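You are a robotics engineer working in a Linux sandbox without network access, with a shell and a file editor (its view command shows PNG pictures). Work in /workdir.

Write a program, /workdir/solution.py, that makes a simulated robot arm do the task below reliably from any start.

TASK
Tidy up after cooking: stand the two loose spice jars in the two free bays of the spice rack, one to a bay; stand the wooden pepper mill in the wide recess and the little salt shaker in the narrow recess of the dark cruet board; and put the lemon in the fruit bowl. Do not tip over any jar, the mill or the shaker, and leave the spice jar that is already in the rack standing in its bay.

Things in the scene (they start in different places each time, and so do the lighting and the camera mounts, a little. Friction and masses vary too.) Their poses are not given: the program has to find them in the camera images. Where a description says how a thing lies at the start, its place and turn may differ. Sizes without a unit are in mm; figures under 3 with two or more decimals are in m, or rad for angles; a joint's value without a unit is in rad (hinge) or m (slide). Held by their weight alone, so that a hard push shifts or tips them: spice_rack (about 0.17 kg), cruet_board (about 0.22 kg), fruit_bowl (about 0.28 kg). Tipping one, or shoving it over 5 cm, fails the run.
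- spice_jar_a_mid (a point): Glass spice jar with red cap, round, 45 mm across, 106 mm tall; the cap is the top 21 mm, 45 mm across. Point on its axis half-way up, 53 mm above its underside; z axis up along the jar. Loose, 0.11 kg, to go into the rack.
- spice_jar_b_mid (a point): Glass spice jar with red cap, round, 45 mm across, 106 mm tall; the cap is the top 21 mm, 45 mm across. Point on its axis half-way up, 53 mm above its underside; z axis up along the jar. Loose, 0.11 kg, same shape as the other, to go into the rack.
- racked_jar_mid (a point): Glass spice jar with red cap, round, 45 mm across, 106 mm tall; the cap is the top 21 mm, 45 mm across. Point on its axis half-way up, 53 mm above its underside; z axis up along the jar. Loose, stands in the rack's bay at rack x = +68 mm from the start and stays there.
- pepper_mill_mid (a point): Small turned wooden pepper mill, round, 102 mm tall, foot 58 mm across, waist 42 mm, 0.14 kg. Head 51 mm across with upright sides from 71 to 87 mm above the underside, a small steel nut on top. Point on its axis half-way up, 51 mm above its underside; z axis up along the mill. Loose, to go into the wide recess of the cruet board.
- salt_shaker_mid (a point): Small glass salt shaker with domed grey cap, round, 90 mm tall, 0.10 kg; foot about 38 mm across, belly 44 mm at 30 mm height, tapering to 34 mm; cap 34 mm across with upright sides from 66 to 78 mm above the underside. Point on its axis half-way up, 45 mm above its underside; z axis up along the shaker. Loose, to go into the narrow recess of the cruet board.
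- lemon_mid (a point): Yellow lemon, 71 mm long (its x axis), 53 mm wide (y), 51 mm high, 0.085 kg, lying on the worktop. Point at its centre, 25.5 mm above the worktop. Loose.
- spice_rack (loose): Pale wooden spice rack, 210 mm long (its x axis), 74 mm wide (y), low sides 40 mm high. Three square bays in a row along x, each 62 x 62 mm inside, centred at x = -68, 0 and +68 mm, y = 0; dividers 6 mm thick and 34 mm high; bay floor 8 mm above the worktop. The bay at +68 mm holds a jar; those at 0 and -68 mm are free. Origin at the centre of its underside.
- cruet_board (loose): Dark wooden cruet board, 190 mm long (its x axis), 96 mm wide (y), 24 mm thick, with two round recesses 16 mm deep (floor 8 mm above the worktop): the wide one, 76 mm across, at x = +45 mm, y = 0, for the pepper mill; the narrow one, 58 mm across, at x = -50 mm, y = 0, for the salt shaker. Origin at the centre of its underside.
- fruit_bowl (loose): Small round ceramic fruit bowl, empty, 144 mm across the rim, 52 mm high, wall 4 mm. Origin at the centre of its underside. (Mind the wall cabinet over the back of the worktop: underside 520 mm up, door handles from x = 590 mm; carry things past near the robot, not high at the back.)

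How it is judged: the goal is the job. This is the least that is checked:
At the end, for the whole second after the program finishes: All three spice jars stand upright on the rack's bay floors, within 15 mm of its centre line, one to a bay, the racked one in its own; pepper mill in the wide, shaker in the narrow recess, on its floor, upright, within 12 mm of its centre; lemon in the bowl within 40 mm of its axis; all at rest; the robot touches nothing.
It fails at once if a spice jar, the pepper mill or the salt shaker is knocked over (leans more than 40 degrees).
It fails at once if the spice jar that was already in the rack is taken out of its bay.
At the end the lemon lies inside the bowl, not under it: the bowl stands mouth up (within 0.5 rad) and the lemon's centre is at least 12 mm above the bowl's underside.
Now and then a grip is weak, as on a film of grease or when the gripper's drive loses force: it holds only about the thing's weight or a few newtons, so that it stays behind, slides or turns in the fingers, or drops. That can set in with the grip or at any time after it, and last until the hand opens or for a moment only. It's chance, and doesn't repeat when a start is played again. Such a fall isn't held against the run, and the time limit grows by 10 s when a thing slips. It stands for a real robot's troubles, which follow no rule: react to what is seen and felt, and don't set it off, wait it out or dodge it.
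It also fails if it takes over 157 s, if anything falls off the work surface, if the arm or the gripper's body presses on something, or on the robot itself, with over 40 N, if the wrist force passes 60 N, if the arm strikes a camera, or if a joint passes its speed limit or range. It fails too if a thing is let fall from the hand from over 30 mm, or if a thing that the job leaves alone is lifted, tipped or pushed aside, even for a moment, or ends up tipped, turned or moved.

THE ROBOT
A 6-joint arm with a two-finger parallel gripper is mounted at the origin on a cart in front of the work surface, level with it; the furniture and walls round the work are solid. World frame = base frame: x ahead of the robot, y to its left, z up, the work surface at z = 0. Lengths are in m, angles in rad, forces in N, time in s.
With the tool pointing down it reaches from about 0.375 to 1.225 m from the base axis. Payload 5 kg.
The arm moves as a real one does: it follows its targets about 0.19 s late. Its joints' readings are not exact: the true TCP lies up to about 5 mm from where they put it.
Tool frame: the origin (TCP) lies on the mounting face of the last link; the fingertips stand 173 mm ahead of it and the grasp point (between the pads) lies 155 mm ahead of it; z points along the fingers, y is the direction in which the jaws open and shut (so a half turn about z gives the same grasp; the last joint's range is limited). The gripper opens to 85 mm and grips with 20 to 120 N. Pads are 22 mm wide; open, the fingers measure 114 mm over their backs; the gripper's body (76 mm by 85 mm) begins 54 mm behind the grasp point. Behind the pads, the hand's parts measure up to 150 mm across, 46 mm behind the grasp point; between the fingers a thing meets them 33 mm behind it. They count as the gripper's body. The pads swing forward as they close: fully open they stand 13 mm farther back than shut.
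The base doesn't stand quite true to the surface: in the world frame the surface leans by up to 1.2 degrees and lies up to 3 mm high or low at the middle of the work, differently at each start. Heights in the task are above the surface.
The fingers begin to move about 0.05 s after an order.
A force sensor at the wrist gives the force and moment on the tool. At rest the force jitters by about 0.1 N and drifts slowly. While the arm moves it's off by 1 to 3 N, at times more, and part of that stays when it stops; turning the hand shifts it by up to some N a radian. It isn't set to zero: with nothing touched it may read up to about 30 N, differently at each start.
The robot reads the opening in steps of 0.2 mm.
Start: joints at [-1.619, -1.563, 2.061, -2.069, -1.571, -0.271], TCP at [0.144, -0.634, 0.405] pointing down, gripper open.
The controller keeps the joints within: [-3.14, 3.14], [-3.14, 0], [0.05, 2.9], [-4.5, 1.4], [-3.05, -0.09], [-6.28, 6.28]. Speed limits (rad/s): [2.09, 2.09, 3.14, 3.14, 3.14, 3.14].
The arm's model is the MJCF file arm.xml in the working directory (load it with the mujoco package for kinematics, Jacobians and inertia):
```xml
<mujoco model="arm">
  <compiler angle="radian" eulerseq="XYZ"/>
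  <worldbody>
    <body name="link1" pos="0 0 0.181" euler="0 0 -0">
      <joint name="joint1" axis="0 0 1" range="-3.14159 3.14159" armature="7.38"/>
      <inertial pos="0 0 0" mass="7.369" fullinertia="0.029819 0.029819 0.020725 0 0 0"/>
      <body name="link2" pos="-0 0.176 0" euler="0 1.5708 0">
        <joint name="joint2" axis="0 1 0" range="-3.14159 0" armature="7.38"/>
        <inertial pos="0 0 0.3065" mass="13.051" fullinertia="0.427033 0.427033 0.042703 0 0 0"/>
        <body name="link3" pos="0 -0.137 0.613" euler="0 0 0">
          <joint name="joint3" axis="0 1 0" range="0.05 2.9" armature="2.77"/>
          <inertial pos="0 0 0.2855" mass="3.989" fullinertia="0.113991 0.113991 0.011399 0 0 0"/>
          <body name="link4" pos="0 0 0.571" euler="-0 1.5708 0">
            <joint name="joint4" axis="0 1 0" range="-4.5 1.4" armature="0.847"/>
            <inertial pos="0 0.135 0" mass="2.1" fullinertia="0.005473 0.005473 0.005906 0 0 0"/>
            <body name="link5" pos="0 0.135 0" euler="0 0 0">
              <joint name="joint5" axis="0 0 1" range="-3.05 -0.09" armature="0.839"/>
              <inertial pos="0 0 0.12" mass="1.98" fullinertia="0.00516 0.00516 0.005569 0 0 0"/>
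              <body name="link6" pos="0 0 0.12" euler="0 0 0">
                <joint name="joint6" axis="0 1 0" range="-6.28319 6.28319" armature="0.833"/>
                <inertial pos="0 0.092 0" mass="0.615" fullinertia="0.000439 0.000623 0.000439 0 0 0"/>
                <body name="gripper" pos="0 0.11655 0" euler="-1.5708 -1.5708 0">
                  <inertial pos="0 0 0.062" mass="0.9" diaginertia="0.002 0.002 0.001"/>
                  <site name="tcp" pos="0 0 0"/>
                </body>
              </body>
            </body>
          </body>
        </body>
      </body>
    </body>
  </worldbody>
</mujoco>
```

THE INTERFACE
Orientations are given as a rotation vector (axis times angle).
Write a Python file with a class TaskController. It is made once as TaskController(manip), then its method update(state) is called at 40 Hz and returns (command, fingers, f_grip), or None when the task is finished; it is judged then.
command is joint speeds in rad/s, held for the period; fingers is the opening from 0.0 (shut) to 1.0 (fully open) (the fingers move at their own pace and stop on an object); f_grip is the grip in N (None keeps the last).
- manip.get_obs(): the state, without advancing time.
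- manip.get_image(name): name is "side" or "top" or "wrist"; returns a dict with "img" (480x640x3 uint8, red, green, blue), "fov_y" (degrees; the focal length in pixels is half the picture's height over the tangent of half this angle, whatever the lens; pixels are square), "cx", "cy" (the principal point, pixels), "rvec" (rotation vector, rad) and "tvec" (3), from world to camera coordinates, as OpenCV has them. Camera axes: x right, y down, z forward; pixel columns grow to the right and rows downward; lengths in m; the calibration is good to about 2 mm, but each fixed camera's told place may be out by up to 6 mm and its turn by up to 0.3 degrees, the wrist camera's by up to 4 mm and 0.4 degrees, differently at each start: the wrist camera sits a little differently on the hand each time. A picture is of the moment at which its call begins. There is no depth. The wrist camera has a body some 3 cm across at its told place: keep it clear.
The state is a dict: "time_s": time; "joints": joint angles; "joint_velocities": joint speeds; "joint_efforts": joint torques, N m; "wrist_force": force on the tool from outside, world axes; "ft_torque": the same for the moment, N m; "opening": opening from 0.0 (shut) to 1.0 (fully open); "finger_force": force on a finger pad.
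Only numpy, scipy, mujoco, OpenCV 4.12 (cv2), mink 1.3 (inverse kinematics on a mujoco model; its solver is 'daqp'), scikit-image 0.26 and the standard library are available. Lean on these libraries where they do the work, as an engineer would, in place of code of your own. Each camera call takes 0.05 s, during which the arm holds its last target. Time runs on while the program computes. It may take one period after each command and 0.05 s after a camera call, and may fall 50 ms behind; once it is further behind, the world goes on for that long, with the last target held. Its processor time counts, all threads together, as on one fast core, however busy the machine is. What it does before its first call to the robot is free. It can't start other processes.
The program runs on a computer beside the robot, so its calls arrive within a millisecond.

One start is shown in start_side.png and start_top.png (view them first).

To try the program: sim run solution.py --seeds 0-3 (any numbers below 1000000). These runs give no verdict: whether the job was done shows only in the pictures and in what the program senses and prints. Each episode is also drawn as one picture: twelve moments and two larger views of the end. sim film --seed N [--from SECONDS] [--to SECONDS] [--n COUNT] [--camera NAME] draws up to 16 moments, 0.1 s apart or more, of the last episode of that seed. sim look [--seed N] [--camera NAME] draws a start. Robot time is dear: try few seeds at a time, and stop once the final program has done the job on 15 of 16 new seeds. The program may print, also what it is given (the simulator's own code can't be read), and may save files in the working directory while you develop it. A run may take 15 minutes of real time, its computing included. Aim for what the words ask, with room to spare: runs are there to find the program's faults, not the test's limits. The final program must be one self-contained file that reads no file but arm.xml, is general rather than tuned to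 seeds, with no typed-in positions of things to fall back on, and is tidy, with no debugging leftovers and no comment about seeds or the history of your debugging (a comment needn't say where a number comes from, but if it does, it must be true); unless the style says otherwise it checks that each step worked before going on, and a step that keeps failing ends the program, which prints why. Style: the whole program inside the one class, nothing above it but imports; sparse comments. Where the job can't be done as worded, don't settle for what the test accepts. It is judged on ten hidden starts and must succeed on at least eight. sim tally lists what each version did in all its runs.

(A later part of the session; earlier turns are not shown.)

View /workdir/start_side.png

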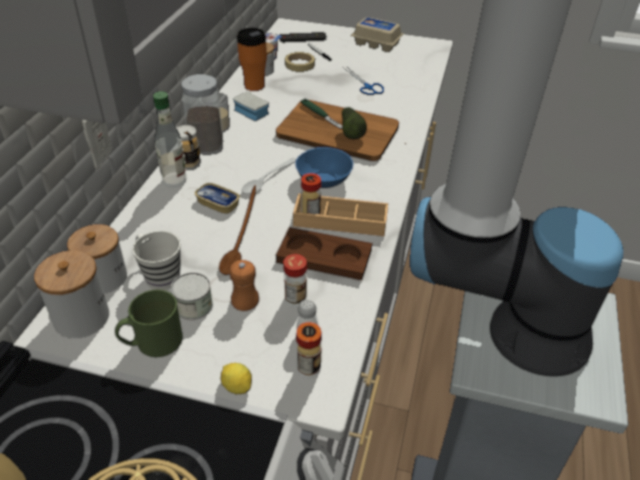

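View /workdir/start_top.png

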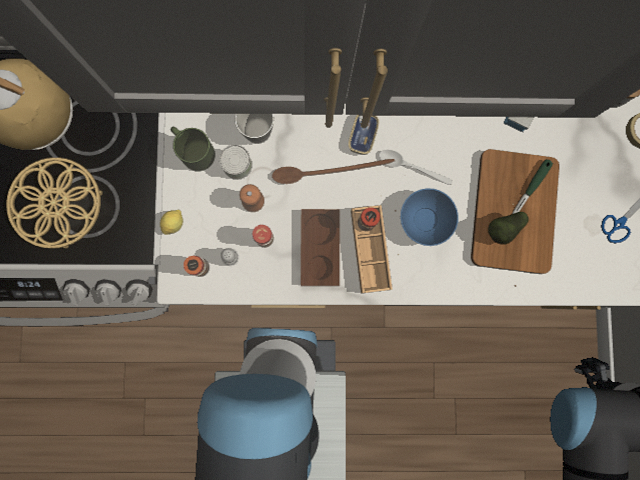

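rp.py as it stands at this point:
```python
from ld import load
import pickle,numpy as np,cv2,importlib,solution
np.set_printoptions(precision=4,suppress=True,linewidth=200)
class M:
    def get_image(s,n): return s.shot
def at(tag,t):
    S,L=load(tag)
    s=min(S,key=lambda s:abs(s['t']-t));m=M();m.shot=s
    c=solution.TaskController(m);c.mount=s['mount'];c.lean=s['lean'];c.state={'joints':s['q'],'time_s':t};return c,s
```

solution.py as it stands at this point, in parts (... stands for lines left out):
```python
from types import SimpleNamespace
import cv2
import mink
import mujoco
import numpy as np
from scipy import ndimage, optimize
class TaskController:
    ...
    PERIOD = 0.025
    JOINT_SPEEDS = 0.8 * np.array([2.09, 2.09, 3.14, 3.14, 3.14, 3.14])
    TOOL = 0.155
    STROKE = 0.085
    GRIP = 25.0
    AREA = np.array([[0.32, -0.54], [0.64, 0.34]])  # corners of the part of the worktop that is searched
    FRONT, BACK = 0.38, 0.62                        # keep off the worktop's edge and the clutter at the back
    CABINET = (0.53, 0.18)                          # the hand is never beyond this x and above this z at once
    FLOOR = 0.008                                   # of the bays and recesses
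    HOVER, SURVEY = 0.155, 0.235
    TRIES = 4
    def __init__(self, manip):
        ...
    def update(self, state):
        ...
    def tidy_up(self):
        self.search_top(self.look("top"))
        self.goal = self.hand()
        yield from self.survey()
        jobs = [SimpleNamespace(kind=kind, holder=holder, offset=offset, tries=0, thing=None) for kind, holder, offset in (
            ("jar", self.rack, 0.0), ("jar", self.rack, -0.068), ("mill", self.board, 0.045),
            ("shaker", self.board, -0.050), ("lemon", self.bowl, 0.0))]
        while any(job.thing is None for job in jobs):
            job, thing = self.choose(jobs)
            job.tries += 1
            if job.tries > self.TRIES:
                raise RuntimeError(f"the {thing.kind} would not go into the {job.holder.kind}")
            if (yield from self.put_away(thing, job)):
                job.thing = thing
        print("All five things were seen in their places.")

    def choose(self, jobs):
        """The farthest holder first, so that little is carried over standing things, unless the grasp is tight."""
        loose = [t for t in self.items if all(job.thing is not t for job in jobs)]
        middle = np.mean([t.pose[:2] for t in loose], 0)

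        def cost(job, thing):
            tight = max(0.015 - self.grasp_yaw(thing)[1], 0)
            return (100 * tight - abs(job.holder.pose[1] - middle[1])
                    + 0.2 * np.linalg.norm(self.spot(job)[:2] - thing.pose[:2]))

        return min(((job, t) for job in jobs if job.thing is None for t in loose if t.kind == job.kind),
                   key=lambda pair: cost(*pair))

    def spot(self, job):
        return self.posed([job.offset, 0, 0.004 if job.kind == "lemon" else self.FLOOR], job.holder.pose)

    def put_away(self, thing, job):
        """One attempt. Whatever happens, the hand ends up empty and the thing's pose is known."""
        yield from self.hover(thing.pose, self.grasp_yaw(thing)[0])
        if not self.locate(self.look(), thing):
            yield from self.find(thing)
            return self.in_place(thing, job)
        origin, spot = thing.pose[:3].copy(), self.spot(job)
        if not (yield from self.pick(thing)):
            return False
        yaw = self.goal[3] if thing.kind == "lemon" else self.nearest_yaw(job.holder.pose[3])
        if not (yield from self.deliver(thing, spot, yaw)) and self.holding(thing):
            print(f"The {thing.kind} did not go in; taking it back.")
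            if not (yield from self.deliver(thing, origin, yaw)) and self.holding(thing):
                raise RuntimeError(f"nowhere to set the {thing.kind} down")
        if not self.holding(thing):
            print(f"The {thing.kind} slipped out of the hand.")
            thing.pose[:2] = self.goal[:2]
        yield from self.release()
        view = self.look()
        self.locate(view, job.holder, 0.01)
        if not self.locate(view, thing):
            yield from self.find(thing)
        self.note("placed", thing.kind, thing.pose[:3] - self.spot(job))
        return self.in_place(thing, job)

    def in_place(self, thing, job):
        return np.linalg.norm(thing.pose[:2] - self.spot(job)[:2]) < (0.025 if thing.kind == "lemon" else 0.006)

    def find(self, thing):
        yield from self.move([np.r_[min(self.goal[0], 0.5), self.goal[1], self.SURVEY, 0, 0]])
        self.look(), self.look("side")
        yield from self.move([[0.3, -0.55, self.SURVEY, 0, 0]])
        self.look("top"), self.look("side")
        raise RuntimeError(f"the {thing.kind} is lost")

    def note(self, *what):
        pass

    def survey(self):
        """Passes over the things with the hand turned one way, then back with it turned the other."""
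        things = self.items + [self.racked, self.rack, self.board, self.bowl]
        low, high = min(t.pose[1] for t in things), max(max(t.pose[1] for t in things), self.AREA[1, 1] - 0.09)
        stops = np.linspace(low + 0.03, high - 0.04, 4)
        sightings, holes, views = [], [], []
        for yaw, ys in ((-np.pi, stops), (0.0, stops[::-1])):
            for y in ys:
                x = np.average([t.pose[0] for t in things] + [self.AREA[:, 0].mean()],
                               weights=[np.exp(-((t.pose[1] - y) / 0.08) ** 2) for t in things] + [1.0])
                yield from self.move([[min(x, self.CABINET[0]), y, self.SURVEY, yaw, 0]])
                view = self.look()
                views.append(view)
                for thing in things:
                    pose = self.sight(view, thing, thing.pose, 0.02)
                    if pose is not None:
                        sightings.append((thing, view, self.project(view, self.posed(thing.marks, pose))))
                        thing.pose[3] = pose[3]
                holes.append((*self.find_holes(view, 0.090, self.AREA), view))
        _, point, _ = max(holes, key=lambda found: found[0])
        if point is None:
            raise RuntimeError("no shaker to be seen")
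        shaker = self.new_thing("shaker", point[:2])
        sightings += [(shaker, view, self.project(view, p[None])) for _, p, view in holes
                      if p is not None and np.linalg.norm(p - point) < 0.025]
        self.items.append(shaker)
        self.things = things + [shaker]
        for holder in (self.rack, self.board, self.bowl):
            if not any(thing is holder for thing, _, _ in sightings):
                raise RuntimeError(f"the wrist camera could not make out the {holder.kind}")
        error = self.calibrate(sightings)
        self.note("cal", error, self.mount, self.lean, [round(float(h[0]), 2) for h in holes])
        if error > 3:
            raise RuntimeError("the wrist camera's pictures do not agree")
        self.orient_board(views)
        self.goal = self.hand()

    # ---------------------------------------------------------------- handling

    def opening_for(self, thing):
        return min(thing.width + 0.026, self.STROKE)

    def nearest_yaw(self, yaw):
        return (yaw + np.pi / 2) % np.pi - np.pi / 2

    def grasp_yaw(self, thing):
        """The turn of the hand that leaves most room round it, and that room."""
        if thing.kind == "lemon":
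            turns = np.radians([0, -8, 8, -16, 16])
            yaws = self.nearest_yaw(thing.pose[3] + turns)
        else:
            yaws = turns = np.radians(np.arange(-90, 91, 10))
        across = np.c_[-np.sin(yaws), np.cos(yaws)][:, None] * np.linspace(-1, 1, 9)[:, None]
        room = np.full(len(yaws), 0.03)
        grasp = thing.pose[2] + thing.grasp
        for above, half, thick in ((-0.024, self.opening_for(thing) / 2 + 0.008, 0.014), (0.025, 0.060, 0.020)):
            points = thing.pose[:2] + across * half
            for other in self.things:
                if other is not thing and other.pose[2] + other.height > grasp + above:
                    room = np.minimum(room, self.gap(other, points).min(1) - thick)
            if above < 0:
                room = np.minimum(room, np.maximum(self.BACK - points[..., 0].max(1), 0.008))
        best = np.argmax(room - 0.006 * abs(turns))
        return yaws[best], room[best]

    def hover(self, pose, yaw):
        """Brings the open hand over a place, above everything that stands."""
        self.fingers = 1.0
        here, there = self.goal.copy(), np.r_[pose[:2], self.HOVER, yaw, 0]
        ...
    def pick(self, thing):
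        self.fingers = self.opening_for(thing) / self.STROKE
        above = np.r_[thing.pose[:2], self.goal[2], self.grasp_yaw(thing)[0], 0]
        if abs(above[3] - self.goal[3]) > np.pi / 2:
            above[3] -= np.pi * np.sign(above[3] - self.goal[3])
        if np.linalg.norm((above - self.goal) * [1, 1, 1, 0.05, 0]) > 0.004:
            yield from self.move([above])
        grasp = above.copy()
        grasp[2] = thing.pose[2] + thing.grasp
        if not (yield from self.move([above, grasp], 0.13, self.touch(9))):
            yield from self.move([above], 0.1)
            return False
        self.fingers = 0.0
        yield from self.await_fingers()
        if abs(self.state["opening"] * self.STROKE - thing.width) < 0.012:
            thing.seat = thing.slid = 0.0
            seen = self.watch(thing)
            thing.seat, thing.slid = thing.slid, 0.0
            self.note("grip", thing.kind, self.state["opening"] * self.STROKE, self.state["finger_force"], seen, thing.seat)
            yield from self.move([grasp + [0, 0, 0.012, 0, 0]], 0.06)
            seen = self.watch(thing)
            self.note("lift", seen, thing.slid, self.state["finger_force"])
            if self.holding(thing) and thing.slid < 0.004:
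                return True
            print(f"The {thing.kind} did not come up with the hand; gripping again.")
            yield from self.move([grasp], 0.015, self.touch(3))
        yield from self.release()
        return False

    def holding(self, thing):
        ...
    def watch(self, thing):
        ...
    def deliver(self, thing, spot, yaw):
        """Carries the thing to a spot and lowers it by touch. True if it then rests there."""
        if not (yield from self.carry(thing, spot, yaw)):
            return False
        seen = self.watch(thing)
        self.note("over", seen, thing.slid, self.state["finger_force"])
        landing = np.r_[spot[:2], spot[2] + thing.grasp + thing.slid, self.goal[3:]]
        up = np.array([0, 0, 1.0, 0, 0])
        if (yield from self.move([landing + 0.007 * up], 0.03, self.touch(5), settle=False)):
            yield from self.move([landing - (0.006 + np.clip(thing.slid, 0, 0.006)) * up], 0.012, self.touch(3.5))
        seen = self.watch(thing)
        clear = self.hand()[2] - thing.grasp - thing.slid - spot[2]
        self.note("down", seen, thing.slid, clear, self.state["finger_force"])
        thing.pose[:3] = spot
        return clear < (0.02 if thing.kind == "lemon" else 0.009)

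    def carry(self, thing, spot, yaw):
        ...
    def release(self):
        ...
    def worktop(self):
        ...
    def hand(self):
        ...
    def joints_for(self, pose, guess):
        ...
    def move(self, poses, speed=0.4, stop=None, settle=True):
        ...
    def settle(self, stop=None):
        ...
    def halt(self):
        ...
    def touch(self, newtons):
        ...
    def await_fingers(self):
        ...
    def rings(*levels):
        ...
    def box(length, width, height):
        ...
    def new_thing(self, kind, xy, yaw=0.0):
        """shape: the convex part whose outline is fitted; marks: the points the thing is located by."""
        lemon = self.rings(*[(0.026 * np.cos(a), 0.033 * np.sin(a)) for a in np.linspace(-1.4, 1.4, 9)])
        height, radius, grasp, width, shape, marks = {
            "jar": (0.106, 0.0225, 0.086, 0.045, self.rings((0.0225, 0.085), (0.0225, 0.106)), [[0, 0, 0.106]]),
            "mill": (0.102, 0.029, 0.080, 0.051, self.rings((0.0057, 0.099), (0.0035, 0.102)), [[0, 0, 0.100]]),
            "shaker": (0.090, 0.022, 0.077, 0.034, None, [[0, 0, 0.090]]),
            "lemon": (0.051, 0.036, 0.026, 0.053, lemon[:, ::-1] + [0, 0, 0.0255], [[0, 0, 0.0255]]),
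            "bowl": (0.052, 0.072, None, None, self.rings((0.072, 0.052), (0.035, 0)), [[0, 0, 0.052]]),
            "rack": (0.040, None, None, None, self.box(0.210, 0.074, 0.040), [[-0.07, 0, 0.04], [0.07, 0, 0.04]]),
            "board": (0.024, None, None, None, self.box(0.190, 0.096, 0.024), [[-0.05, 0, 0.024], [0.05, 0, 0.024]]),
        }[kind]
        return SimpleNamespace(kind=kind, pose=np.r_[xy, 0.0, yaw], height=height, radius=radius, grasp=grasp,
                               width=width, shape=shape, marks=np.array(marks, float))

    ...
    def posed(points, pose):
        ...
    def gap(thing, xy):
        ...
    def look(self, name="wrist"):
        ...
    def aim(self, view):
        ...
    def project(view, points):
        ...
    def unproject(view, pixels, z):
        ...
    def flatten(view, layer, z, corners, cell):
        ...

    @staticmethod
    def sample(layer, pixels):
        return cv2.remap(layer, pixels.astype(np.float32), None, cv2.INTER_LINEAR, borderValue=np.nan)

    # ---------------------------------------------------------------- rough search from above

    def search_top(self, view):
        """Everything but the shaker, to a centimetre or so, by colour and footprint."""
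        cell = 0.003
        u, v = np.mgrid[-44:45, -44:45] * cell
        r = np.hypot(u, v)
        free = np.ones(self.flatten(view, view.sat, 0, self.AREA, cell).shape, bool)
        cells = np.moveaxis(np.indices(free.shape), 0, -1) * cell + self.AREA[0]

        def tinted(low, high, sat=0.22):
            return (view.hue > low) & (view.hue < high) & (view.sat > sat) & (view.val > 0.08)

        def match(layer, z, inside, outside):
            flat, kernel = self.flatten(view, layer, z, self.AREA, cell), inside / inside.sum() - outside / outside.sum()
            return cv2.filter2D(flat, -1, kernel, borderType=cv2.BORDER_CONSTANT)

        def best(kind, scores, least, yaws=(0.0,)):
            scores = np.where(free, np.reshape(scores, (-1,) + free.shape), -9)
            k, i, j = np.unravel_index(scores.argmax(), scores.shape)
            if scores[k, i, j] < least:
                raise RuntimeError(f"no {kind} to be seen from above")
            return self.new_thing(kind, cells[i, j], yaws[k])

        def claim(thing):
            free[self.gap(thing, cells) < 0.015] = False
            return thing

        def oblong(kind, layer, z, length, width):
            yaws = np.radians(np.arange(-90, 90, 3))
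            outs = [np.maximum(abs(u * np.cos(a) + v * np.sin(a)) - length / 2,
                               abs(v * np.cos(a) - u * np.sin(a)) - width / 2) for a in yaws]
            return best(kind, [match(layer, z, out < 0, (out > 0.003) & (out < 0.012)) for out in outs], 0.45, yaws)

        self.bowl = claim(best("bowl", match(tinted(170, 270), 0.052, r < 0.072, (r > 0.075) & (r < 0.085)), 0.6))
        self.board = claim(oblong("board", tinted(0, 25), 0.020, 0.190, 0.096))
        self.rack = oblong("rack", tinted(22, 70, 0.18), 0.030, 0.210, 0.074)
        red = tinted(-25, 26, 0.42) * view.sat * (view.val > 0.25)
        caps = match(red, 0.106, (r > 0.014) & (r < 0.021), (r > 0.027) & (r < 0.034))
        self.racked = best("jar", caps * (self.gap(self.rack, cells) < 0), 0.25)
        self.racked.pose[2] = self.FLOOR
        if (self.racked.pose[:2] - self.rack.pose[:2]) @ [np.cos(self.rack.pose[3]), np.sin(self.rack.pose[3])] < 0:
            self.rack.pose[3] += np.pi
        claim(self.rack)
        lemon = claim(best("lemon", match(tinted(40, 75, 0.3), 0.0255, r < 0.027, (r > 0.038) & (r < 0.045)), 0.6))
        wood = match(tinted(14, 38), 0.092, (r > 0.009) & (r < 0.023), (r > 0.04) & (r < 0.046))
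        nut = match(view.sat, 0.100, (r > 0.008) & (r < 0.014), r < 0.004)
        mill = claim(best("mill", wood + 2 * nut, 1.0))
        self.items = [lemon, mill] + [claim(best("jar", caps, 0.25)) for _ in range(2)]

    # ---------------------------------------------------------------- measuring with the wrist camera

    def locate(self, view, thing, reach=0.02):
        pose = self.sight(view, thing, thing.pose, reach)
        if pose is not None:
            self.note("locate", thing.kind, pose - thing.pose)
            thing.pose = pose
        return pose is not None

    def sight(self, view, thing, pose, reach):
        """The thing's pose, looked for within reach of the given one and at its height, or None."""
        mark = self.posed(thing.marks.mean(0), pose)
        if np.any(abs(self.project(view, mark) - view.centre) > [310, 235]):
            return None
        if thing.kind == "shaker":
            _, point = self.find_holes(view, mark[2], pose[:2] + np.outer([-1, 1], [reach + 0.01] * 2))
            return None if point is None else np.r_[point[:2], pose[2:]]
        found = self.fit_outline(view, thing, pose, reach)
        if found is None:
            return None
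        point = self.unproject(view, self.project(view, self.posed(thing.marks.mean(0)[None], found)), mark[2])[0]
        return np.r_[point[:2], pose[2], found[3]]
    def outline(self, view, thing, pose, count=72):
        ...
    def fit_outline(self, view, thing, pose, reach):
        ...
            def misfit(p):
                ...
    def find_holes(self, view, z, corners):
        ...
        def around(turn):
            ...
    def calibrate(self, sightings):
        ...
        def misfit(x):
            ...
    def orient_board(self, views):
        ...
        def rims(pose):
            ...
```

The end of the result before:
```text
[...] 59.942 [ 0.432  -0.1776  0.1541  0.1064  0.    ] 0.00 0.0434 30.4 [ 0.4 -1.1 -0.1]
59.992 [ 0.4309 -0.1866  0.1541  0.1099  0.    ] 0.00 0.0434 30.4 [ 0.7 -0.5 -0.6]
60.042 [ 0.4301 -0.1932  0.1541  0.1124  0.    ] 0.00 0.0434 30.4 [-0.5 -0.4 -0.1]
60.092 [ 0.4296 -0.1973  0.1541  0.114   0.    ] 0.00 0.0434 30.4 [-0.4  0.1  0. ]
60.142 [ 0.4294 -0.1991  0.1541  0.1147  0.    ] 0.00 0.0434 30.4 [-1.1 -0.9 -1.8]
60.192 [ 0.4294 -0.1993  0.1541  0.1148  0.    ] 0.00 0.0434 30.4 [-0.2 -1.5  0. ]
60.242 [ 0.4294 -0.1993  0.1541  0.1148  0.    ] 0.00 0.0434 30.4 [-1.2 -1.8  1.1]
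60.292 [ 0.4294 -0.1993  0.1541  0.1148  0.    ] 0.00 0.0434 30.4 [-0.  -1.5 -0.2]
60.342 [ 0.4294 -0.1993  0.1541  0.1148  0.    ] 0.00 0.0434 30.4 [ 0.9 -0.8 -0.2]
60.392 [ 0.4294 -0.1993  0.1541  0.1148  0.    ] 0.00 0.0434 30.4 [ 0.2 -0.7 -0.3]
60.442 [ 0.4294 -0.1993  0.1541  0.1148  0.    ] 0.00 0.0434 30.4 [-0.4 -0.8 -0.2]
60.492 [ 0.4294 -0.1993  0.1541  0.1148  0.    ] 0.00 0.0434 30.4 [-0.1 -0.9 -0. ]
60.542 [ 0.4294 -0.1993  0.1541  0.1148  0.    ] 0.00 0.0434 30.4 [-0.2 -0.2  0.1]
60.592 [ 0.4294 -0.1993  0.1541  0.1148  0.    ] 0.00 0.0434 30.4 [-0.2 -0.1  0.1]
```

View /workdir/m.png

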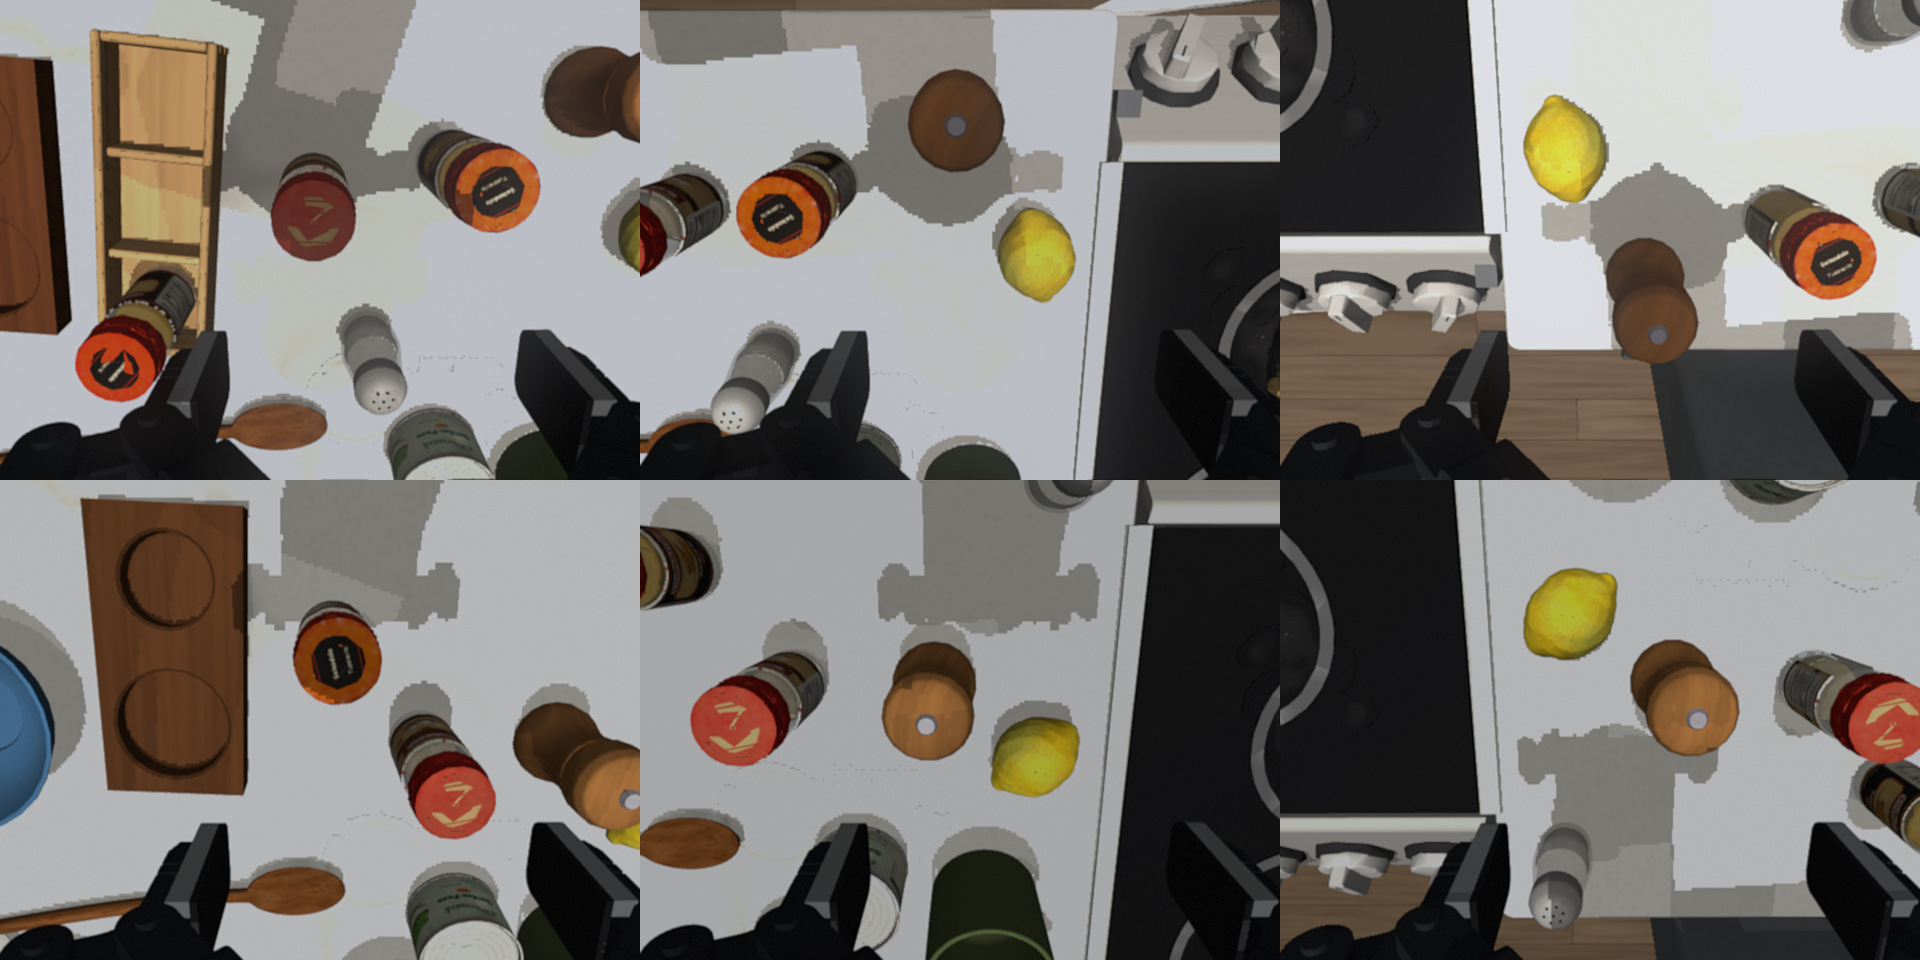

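```bash
cd /workdir; cat > ed2.py <<'E'
s=open('solution.py').read()
def between(a,b,new):
    global s
    i=s.index(a);j=s.index(b,i);s=s[:i]+new+s[j:]
def rep(a,b):
    global s
    assert a in s,a
    s=s.replace(a,b)
between("        while any(job.thing is None","    def spot(",'''        while any(job.thing is None for job in jobs):
            job, thing = self.choose(jobs)
            job.tries += 1
            if job.tries > self.TRIES:
                raise RuntimeError(f"the {thing.kind} would not go into the {job.holder.kind}")
            yield from self.put_away(thing, job)
            if self.in_place(thing, job):
                job.thing = thing
            if all(job.thing for job in jobs):
                yield from self.inspect(jobs)
        print("All five things were seen in their places.")

    def inspect(self, jobs):
        """Looks at everything once more, and reopens any job that has come undone."""
        for job in sorted(jobs, key=lambda job: abs(job.holder.pose[1] - self.goal[1])):
            yield from self.visit(job.thing, 0.0)
            if not self.in_place(job.thing, job):
                job.thing = None

    def choose(self, jobs):
        """The farthest holder first, so that little is carried over standing things, unless the grasp is tight."""
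        loose = [t for t in self.items if all(job.thing is not t for job in jobs)]
        middle = np.mean([t.pose[:2] for t in loose], 0)

        def cost(job, thing):
            spot = self.spot(job)[:2]
            taken = any(self.gap(other, spot) < thing.radius for other in loose if other is not thing)
            tight = max(0.015 - self.grasp_yaw(thing)[1], 0)
            return (10 * taken - thing.fallen + 100 * tight - abs(job.holder.pose[1] - middle[1])
                    + 0.2 * np.linalg.norm(spot - thing.pose[:2]))

        return min(((job, t) for job in jobs if job.thing is None for t in loose if t.kind == job.kind),
                   key=lambda pair: cost(*pair))

''')
between("    def put_away","    def note",'''    def in_place(self, thing, job):
        off = thing.pose[:3] - self.spot(job)
        if thing.kind == "lemon":
            return np.linalg.norm(off[:2]) < 0.025
        return np.linalg.norm(off[:2]) < 0.006 and abs(off[2]) < 0.005

    def put_away(self, thing, job):
        """One attempt. Whatever happens, the hand ends up empty and the thing's pose is known."""
        yield from self.visit(thing, self.grasp_yaw(thing)[0])
        origin, spot = thing.pose[:3].copy(), self.spot(job)
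        if self.in_place(thing, job) or not (yield from self.pick(thing)):
            return
        yaw = self.goal[3] if thing.kind == "lemon" else self.nearest_yaw(job.holder.pose[3])
        if not (yield from self.deliver(thing, spot, yaw)) and self.holding(thing):
            print(f"The {thing.kind} did not go in; taking it back.")
            if not (yield from self.deliver(thing, origin, yaw)) and self.holding(thing):
                raise RuntimeError(f"nowhere to set the {thing.kind} down")
        dropped = not self.holding(thing)
        yield from self.release()
        view = self.look()
        self.locate(view, job.holder, 0.01)
        if dropped:
            print(f"The {thing.kind} slipped out of the hand.")
            thing.pose[:2] = self.goal[:2]
        if dropped or not self.locate(view, thing, 0.012):
            yield from self.find(thing)
        self.note("placed", thing.kind, thing.pose[:3] - self.spot(job))

    def visit(self, thing, yaw):
        yield from self.hover(thing.pose, yaw)
        if not self.locate(self.look(), thing, 0.012):
            yield from self.find(thing)
            yield from self.hover(thing.pose, self.grasp_yaw(thing)[0])

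    def lookout(self, x, y, yaw=0.0):
        """Takes a wrist picture from high up."""
        self.fingers = 1.0
        there = np.r_[np.clip(x, self.FRONT, self.CABINET[0] - 0.02), y, self.SURVEY, yaw, 0]
        yield from self.move([np.r_[min(self.goal[0], self.CABINET[0] - 0.02), self.goal[1:]], there])
        return self.look()

    def find(self, thing):
        """Searches outward from where a thing was last known to be, and measures it in three dimensions."""
        (x0, y0), (x1, y1) = self.AREA
        stops = [(x, y) for x in (x0 + 0.10, x1 - 0.13) for y in np.linspace(y0 + 0.12, y1 - 0.12, 4)]
        others = [other for other in self.items + [self.racked] if other is not thing]
        for x, y in [thing.pose[:2].copy()] + sorted(stops, key=lambda stop: np.linalg.norm(stop - thing.pose[:2])):
            view = yield from self.lookout(x, y)
            guess = self.search(view, thing.kind, others)
            self.note("search", thing.kind, guess and guess.pose)
            if guess and (yield from self.triangulate(guess)):
                thing.pose, thing.fallen = guess.pose, True
                break
        else:
            yield from self.move([[0.3, -0.55, self.SURVEY, 0, 0]])
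            self.look("top"), self.look("side")
            raise RuntimeError(f"the {thing.kind} cannot be found standing")
        for holder in self.holders:
            if self.gap(holder, thing.pose[:2]) < 0.1:
                self.locate((yield from self.lookout(*holder.pose[:2])), holder)

    def triangulate(self, thing):
        """Sights a thing from either side to learn its height as well as its place."""
        views, pixels = [], []
        for aside in (-0.05, 0.05):
            view = yield from self.lookout(thing.pose[0] - 0.02, thing.pose[1] + aside)
            if not self.locate(view, thing, 0.025):
                return False
            views.append(view)
            pixels.append(self.project(view, self.posed(thing.marks, thing.pose)))
        fit = optimize.least_squares(lambda p: np.ravel([self.project(v, p + thing.marks) for v in views]) - np.ravel(pixels),
                                     thing.pose[:3])
        thing.pose[:3] = fit.x
        self.note("triangulated", fit.x, fit.fun)
        return abs(fit.fun).max() < 4 and -0.008 < fit.x[2] < 0.045

''')
between("        things = self.items + [self.racked","        for holder in (self.rack",'''        low, high = min(thing.pose[1] for thing in self.things), self.AREA[1, 1]
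        stops = np.linspace(low + 0.03, high - 0.13, 4)
        sightings, holes, views = [], [], []
        for yaw, ys in ((-np.pi, stops), (0.0, stops[::-1])):
            for y in ys:
                view = yield from self.lookout(self.AREA[:, 0].mean() - 0.01, y, yaw)
                views.append(view)
                for thing in self.things:
                    pose = self.sight(view, thing, thing.pose, 0.02)
                    if pose is not None:
                        sightings.append((thing, view, self.project(view, self.posed(thing.marks, pose))))
                        thing.pose[3] = pose[3]
                holes.append(self.find_holes(view, 0.090, self.AREA))
''')
rep("for holder in (self.rack, self.board, self.bowl):","for holder in self.holders:")
rep("""        self.orient_board(views)
        self.goal = self.hand()
""","""        self.orient_board(views)
        self.goal = self.hand()
        best = max(range(len(views)), key=lambda k: holes[k][0])
        shaker = self.search(views[best], "shaker", [])
        if shaker is None:
            shaker = self.new_thing("shaker", self.items[0].pose[:2])
            yield from self.find(shaker)
        self.items.append(shaker)
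        self.things.append(shaker)
""")
between("    def search_top","    # ---------------------------------------------------------------- measuring",'''    def search_top(self, view):
        """Everything but the shaker, which hardly shows from so far off."""
        found = []
        for kind in ("bowl", "board", "rack", "lemon", "mill", "jar", "jar", "jar"):
            thing = self.search(view, kind, [t for t in found if (t.kind, kind) != ("rack", "jar")])
            if thing is None:
                raise RuntimeError(f"a {kind} is missing from the top camera's picture")
            found.append(thing)
        self.things, self.holders = found, found[:3]
        self.bowl, self.board, self.rack = self.holders
        self.racked = min(found[-3:], key=lambda jar: self.gap(self.rack, jar.pose[:2]))
        self.racked.pose[2] = self.FLOOR
        self.items = [thing for thing in found[3:] if thing is not self.racked]
        if self.posed(self.racked.pose[:3] - self.rack.pose[:3], [0, 0, 0, -self.rack.pose[3]])[0] < 0:
            self.rack.pose[3] += np.pi

    def search(self, view, kind, known):
        """Finds a thing to a centimetre or so by colour and footprint, away from the known ones. None if unseen."""
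        if kind == "shaker":
            _, point = self.find_holes(view, 0.090, self.AREA)
            return None if point is None else self.new_thing(kind, point[:2])
        cell, yaws = 0.003, [0.0]
        u, v = np.mgrid[-44:45, -44:45] * cell
        r = np.hypot(u, v)

        def tinted(low, high, sat=0.22):
            return (view.hue > low) & (view.hue < high) & (view.sat > sat) & (view.val > 0.08)

        def match(layer, z, *masks):
            flat = self.flatten(view, layer, z, self.AREA, cell)
            return np.array([cv2.filter2D(flat, -1, inside / inside.sum() - outside / outside.sum(),
                                          borderType=cv2.BORDER_CONSTANT) for inside, outside in masks])

        def oblongs(length, width):
            outs = [np.maximum(abs(u * np.cos(a) + v * np.sin(a)) - length / 2,
                               abs(v * np.cos(a) - u * np.sin(a)) - width / 2) for a in yaws]
            return [(out < 0, (out > 0.003) & (out < 0.012)) for out in outs]

        def ring(inner, outer):
            return (r > inner) & (r < outer)

        if kind in ("board", "rack"):
            yaws = np.radians(np.arange(-90, 90, 3))
        if kind == "bowl":
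            scores = match(tinted(170, 270), 0.052, (r < 0.072, ring(0.075, 0.085))) - 0.6
        elif kind == "board":
            scores = match(tinted(0, 25), 0.020, *oblongs(0.190, 0.096)) - 0.45
        elif kind == "rack":
            scores = match(tinted(22, 70, 0.18), 0.030, *oblongs(0.210, 0.074)) - 0.45
        elif kind == "lemon":
            scores = match(tinted(40, 75, 0.3), 0.0255, (r < 0.027, ring(0.038, 0.045))) - 0.6
        elif kind == "mill":
            scores = (match(tinted(14, 38), 0.092, (ring(0.009, 0.023), ring(0.040, 0.046)))
                      + 2 * match(view.sat, 0.100, (ring(0.008, 0.014), r < 0.004)) - 1.0)
        else:
            red = tinted(-25, 32, 0.42) * view.sat ** 2 * (view.val > 0.15)
            scores = match(red, 0.106, (ring(0.014, 0.021), ring(0.027, 0.034))) - 0.12
        cells = np.moveaxis(np.indices(scores.shape[1:]), 0, -1) * cell + self.AREA[0]
        for other in known:
            scores[:, self.gap(other, cells) < 0.015] = -1
        k, i, j = np.unravel_index(scores.argmax(), scores.shape)
        self.note("score", kind, scores[k, i, j])
        return self.new_thing(kind, cells[i, j], yaws[k]) if scores[k, i, j] > 0 else None

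''')
rep("width=width, shape=shape, marks=np.array(marks, float))","width=width, shape=shape, marks=np.array(marks, float), fallen=False)")
rep("self.move([above, grasp], 0.13, self.touch(9))","self.move([above, grasp], 0.035 if thing.fallen else 0.13, self.touch(8))")
rep("        thing.pose[:3] = spot\n","        thing.pose[:3], thing.fallen = spot, False\n")
open('solution.py','w').write(s)
E
python ed2.py; cat > t3.py <<'E'
from rp import *
import glob
for f in sorted(glob.glob('data/s?.pkl')):
    m=M();m.shot=pickle.load(open(f,'rb'))['top'];c=solution.TaskController(m);c.note=lambda *a:print(a[1],'%.2f'%a[2],end=' ')
    v=c.look('top');c.search_top(v);c.search(v,'jar',c.things);c.search(v,'mill',c.things[3:]);c.search(v,'lemon',c.things[3:]);print()
for t in (23.2,34.2,43.5,53.5,63.2,15.3,36.3):
    c,s=at('-0.05779',t);c.note=lambda *a:print(a[1],'%.2f'%a[2],end=' ');v=c.look()
    for k in ('jar','mill','lemon'): g=c.search(v,k,[]);print(g and g.pose[:2],end=' ')
    print()
E
python t3.py
```

```text
bowl 0.38 board 0.51 rack 0.34 lemon 0.37 mill 0.88 jar 0.41 jar 0.38 jar 0.26 jar 0.19 mill -0.16 lemon -0.40 
bowl 0.38 board 0.50 rack 0.40 lemon 0.38 mill 0.74 jar 0.38 jar 0.33 jar 0.25 jar 0.17 mill -0.08 lemon -0.34 
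bowl 0.37 board 0.52 rack 0.40 lemon 0.39 mill 0.92 jar 0.38 jar 0.37 jar 0.26 jar 0.18 mill -0.16 lemon -0.38 
bowl 0.37 board 0.53 rack 0.39 lemon 0.39 mill 0.84 jar 0.40 jar 0.38 jar 0.26 jar 0.18 mill -0.07 lemon -0.42 
bowl 0.37 board 0.52 rack 0.41 lemon 0.37 mill 0.96 jar 0.40 jar 0.38 jar 0.28 jar 0.21 mill -0.09 lemon 0.02 
bowl 0.36 board 0.51 rack 0.35 lemon 0.37 mill 1.13 jar 0.43 jar 0.39 jar 0.28 jar 0.24 mill -0.08 lemon 0.14 
bowl 0.38 board 0.51 rack 0.36 lemon 0.39 mill 0.85 jar 0.28 jar 0.25 jar 0.18 jar 0.03 mill -0.14 lemon 0.04 
bowl 0.38 board 0.52 rack 0.35 lemon 0.39 mill 1.05 jar 0.41 jar 0.39 jar 0.30 jar 0.19 mill -0.11 lemon -0.25 
jar 0.53 [ 0.509 -0.417] mill 0.14 [ 0.518 -0.417] lemon -0.57 None 
jar 0.57 [ 0.374 -0.399] mill 0.09 [ 0.41  -0.402] lemon -0.49 None 
jar 0.15 [ 0.47  -0.273] mill 0.52 [ 0.512 -0.264] lemon -0.48 None 
jar 0.09 [ 0.509 -0.27 ] mill 0.46 [ 0.518 -0.264] lemon -0.32 None 
jar 0.10 [ 0.542 -0.186] mill 0.16 [ 0.464 -0.201] lemon 0.40 [ 0.473 -0.105] 
jar 0.38 [0.482 0.039] mill 1.00 [0.566 0.075] lemon 0.40 [0.449 0.114] 
jar 0.19 [0.575 0.078] mill 1.01 [0.566 0.075] lemon 0.40 [0.449 0.114]
```

```bash
cd /workdir; python - <<'E'
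s=open('solution.py').read()
s=s.replace("""        for other in known:
""","""        scores[:, cells[..., 0] > self.BACK - 0.01] = -1
        for other in known:
""")
s=s.replace("ring(0.027, 0.034))) - 0.12","ring(0.026, 0.031))) - 0.15")
open('solution.py','w').write(s)
E
sed -i "s/c.search(v,'jar',c.things);/g=c.search(v,'jar',c.things);print(g and g.pose[:2],end='');/" t3.py; python t3.py
cat solution.py devtail.py > dev.py; cat > flt.sh <<'E'
grep -v -e locate -e rims -e ' score ' -e 'drawn' -e 'printed:' | awk '/ grip /{if($6=="True")next} / lift True/{if($4<0.002&&$4>-0.002)next} / over True/{if($4<0.002&&$4>-0.002)next} / down True/{if($4<0.002&&$4>-0.002&&$5<0.003&&$5>-0.003)next} / carry /{if($5<0.003&&$6<0.004)next} {print}'
E
time sim run dev.py --seeds 7-14 > l1.txt; sh flt.sh < l1.txt
```

```text
bowl 0.38 board 0.51 rack 0.34 lemon 0.37 mill 0.88 jar 0.38 jar 0.35 jar 0.23 jar -0.00 Nonemill -0.24 lemon -0.40 
bowl 0.38 board 0.50 rack 0.40 lemon 0.38 mill 0.74 jar 0.36 jar 0.31 jar 0.22 jar 0.05 [0.608 0.   ]mill -0.25 lemon -0.34 
bowl 0.37 board 0.52 rack 0.40 lemon 0.39 mill 0.92 jar 0.34 jar 0.34 jar 0.23 jar 0.00 [ 0.431 -0.468]mill -0.28 lemon -0.38 
bowl 0.37 board 0.53 rack 0.39 lemon 0.39 mill 0.84 jar 0.37 jar 0.35 jar 0.23 jar 0.02 [ 0.608 -0.012]mill -0.29 lemon -0.42 
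bowl 0.37 board 0.52 rack 0.41 lemon 0.37 mill 0.96 jar 0.37 jar 0.34 jar 0.25 jar 0.11 [ 0.608 -0.006]mill -0.14 lemon 0.02 
bowl 0.36 board 0.51 rack 0.35 lemon 0.37 mill 1.13 jar 0.41 jar 0.36 jar 0.25 jar 0.08 [ 0.608 -0.009]mill -0.20 lemon 0.14 
bowl 0.38 board 0.51 rack 0.36 lemon 0.39 mill 0.85 jar 0.25 jar 0.22 jar 0.15 jar -0.02 Nonemill -0.27 lemon 0.04 
bowl 0.38 board 0.52 rack 0.35 lemon 0.39 mill 1.05 jar 0.39 jar 0.36 jar 0.27 jar 0.01 [ 0.422 -0.522]mill -0.16 lemon -0.25 
jar 0.50 [ 0.509 -0.417] mill 0.14 [ 0.518 -0.417] lemon -0.57 None 
jar 0.51 [ 0.374 -0.399] mill 0.09 [ 0.41  -0.402] lemon -0.49 None 
jar 0.11 [ 0.47  -0.273] mill 0.52 [ 0.512 -0.264] lemon -0.48 None 
jar 0.05 [ 0.509 -0.267] mill 0.46 [ 0.518 -0.264] lemon -0.32 None 
jar 0.07 [ 0.542 -0.186] mill 0.16 [ 0.464 -0.201] lemon 0.40 [ 0.473 -0.105] 
jar 0.34 [0.482 0.039] mill 1.00 [0.566 0.075] lemon 0.40 [0.449 0.114] 
jar 0.15 [0.575 0.075] mill 1.01 [0.566 0.075] lemon 0.40 [0.449 0.114] 
seed 7: ran (81.53 s, 0.38 s of it while the program computed)
  peaks (forces smoothed over 0.04 s; joint_speed as a share of its limit): {'wrist_N': 28.69, 'joint_speed': 0.63}
    tag -0.08635
    13.0 cal 0.5682 [-0.0013  0.0043 -0.0028 -0.0015  0.0012 -0.0004] [ 0.0148 -0.0147  0.0021] [0.04, 0.02, 0.54, 0.01, 0.01, 0.59, 0.0, 0.01]
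    25.6 placed jar [0.0007 0.0002 0.    ]
    38.8 placed jar [-0.0002  0.0004  0.    ]
    49.9 placed shaker [0.0009 0.0004 0.    ]
    60.8 placed mill [ 0.0001 -0.0004  0.    ]
    74.5 placed lemon [-0.0002  0.0008  0.    ]
    All five things were seen in their places.
seed 8: ran (81.09 s, 0.39 s of it while the program computed)
  peaks (forces smoothed over 0.04 s; joint_speed as a share of its limit): {'wrist_N': 18.33, 'joint_speed': 0.63}
    tag -0.06688
    13.1 cal 0.6907 [ 0.0009  0.0026  0.0035 -0.0008  0.002   0.0002] [-0.0016  0.0027  0.0008] [0.0, 0.0, 0.52, 0.48, 0.4, 0.45, 0.0, 0.0]
    25.3 placed shaker [ 0.001  -0.0002  0.    ]
    36.3 down True -0.0021 0.0016 27.412
    37.8 placed mill [-0.0007  0.0004  0.    ]
    51.5 placed lemon [0.0014 0.0037 0.    ]
    62.8 placed jar [ 0.0001 -0.0005  0.    ]
    74.2 placed jar [0.0002 0.0005 0.    ]
    All five things were seen in their places.
seed 9: ran (87.32 s, 0.42 s of it while the program computed)
  peaks (forces smoothed over 0.04 s; joint_speed as a share of its limit): {'wrist_N': 22.54, 'joint_speed': 0.63}
    tag -0.05733
    13.0 cal 1.2625 [-0.0011  0.002   0.0048  0.0019 -0.0002 -0.0004] [-0.0124  0.008   0.0007] [0.03, 0.05, 0.26, 0.32, 0.01, 0.46, 0.05, 0.0]
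    25.2 placed jar [ 0.0015 -0.0006  0.    ]
    37.6 placed jar [0.0013 0.0004 0.    ]
    41.9 lift True 0.0108 5.5628
    The shaker did not come up with the hand; gripping again.
    54.3 placed shaker [0.0027 0.0004 0.    ]
    66.5 placed mill [0.0022 0.0005 0.    ]
    79.8 placed lemon [-0.0005  0.0006  0.    ]
    All five things were seen in their places.
seed 10: ran (82.53 s, 0.31 s of it while the program computed)
  peaks (forces smoothed over 0.04 s; joint_speed as a share of its limit): {'wrist_N': 19.73, 'joint_speed': 0.63}
    tag -0.07670
    13.0 cal 0.487 [-0.0024 -0.0003 -0.0027 -0.0023  0.0023  0.0006] [ 0.0052  0.0014 -0.0002] [0.0, 0.01, 0.01, 0.73, 0.56, 0.01, 0.04, 0.0]
    25.1 placed jar [0.0003 0.0002 0.    ]
    37.4 placed jar [-0.0004  0.0002  0.    ]
    49.5 placed mill [ 0.0002 -0.0007  0.    ]
    62.8 placed shaker [0.0014 0.0015 0.    ]
    75.1 placed lemon [-0.0003  0.0004  0.    ]
    All five things were seen in their places.
seed 11: ran (80.67 s, 0.54 s of it while the program computed)
  peaks (forces smoothed over 0.04 s; joint_speed as a share of its limit): {'wrist_N': 20.37, 'joint_speed': 0.63}
    tag -0.07172
    13.0 cal 0.6489 [0.0003 0.0039 0.0015 0.0017 0.0037 0.0017] [-0.0106 -0.0102 -0.0022] [0.0, 0.0, 0.09, 0.29, 0.6, 0.05, 0.0, 0.0]
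    25.5 placed mill [ 0.0007 -0.0003  0.    ]
    38.3 placed shaker [ 0.0016 -0.0001  0.    ]
    49.1 placed jar [0.0006 0.0001 0.    ]
    59.5 placed jar [-0.0005 -0.0007  0.    ]
    67.1 over True 0.0023 26.1458
    73.2 placed lemon [-0.0004 -0.0002  0.    ]
    All five things were seen in their places.
seed 12: ran (87.46 s, 0.46 s of it while the program computed)
  peaks (forces smoothed over 0.04 s; joint_speed as a share of its limit): {'wrist_N': 22.35, 'joint_speed': 0.63}
    tag -0.08613
    13.1 cal 1.2026 [ 0.0005 -0.0004  0.0002 -0.      0.     -0.0011] [-0.0122 -0.0013  0.0033] [0.03, 0.0, 0.33, 0.02, 0.01, 0.64, 0.04, 0.0]
    23.9 down True -0.0043 -0.0013 19.726
    25.4 placed jar [ 0.0008 -0.0002  0.    ]
    38.5 placed jar [ 0.0008 -0.0001  0.    ]
    49.6 placed shaker [0.0013 0.0002 0.    ]
    54.1 lift True 0.0108 18.473
    The mill did not come up with the hand; gripping again.
    66.4 placed mill [-0.0002 -0.0008  0.    ]
    80.0 placed lemon [ 0.0002 -0.0006  0.    ]
    All five things were seen in their places.
seed 13: ran (78.66 s, 0.28 s of it while the program computed)
  peaks (forces smoothed over 0.04 s; joint_speed as a share of its limit): {'wrist_N': 19.93, 'joint_speed': 0.63}
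    tag -0.05212
    12.8 cal 0.5518 [ 0.0016  0.0024  0.0008  0.0026  0.0007 -0.0004] [0.0042 0.0009 0.0016] [0.01, 0.0, 0.02, 0.49, 0.48, 0.31, 0.04, 0.01]
    24.7 placed jar [-0.0001 -0.0004  0.    ]
    36.7 placed jar [0.0004 0.0008 0.    ]
    48.7 placed shaker [0.0008 0.0003 0.    ]
    60.5 placed mill [0.0004 0.0001 0.    ]
    72.0 placed lemon [-0.0008 -0.0007  0.    ]
    All five things were seen in their places.
seed 14: ran (81.23 s, 0.7 s of it while the program computed)
  peaks (forces smoothed over 0.04 s; joint_speed as a share of its limit): {'wrist_N': 24.19, 'joint_speed': 0.63}
    tag -0.05322
    13.2 cal 0.7364 [ 0.0019 -0.0016 -0.0008  0.0016  0.0028  0.0003] [-0.0085 -0.0096  0.0008] [0.0, 0.01, 0.52, 0.01, 0.0, 0.29, 0.38, 0.0]
    24.5 placed shaker [ 0.0007 -0.0005  0.    ]
    37.6 placed mill [ 0.     -0.0001  0.    ]
    49.7 placed jar [ 0.0004 -0.0001  0.    ]
    60.1 down True 0.0028 -0.0003 30.133
    61.6 placed jar [0.0004 0.0005 0.    ]
    73.6 placed lemon [-0.0004 -0.0001  0.    ]
    All five things were seen in their places.
8 run

real	6m14.505s
user	0m0.033s
sys	0m0.012s
```

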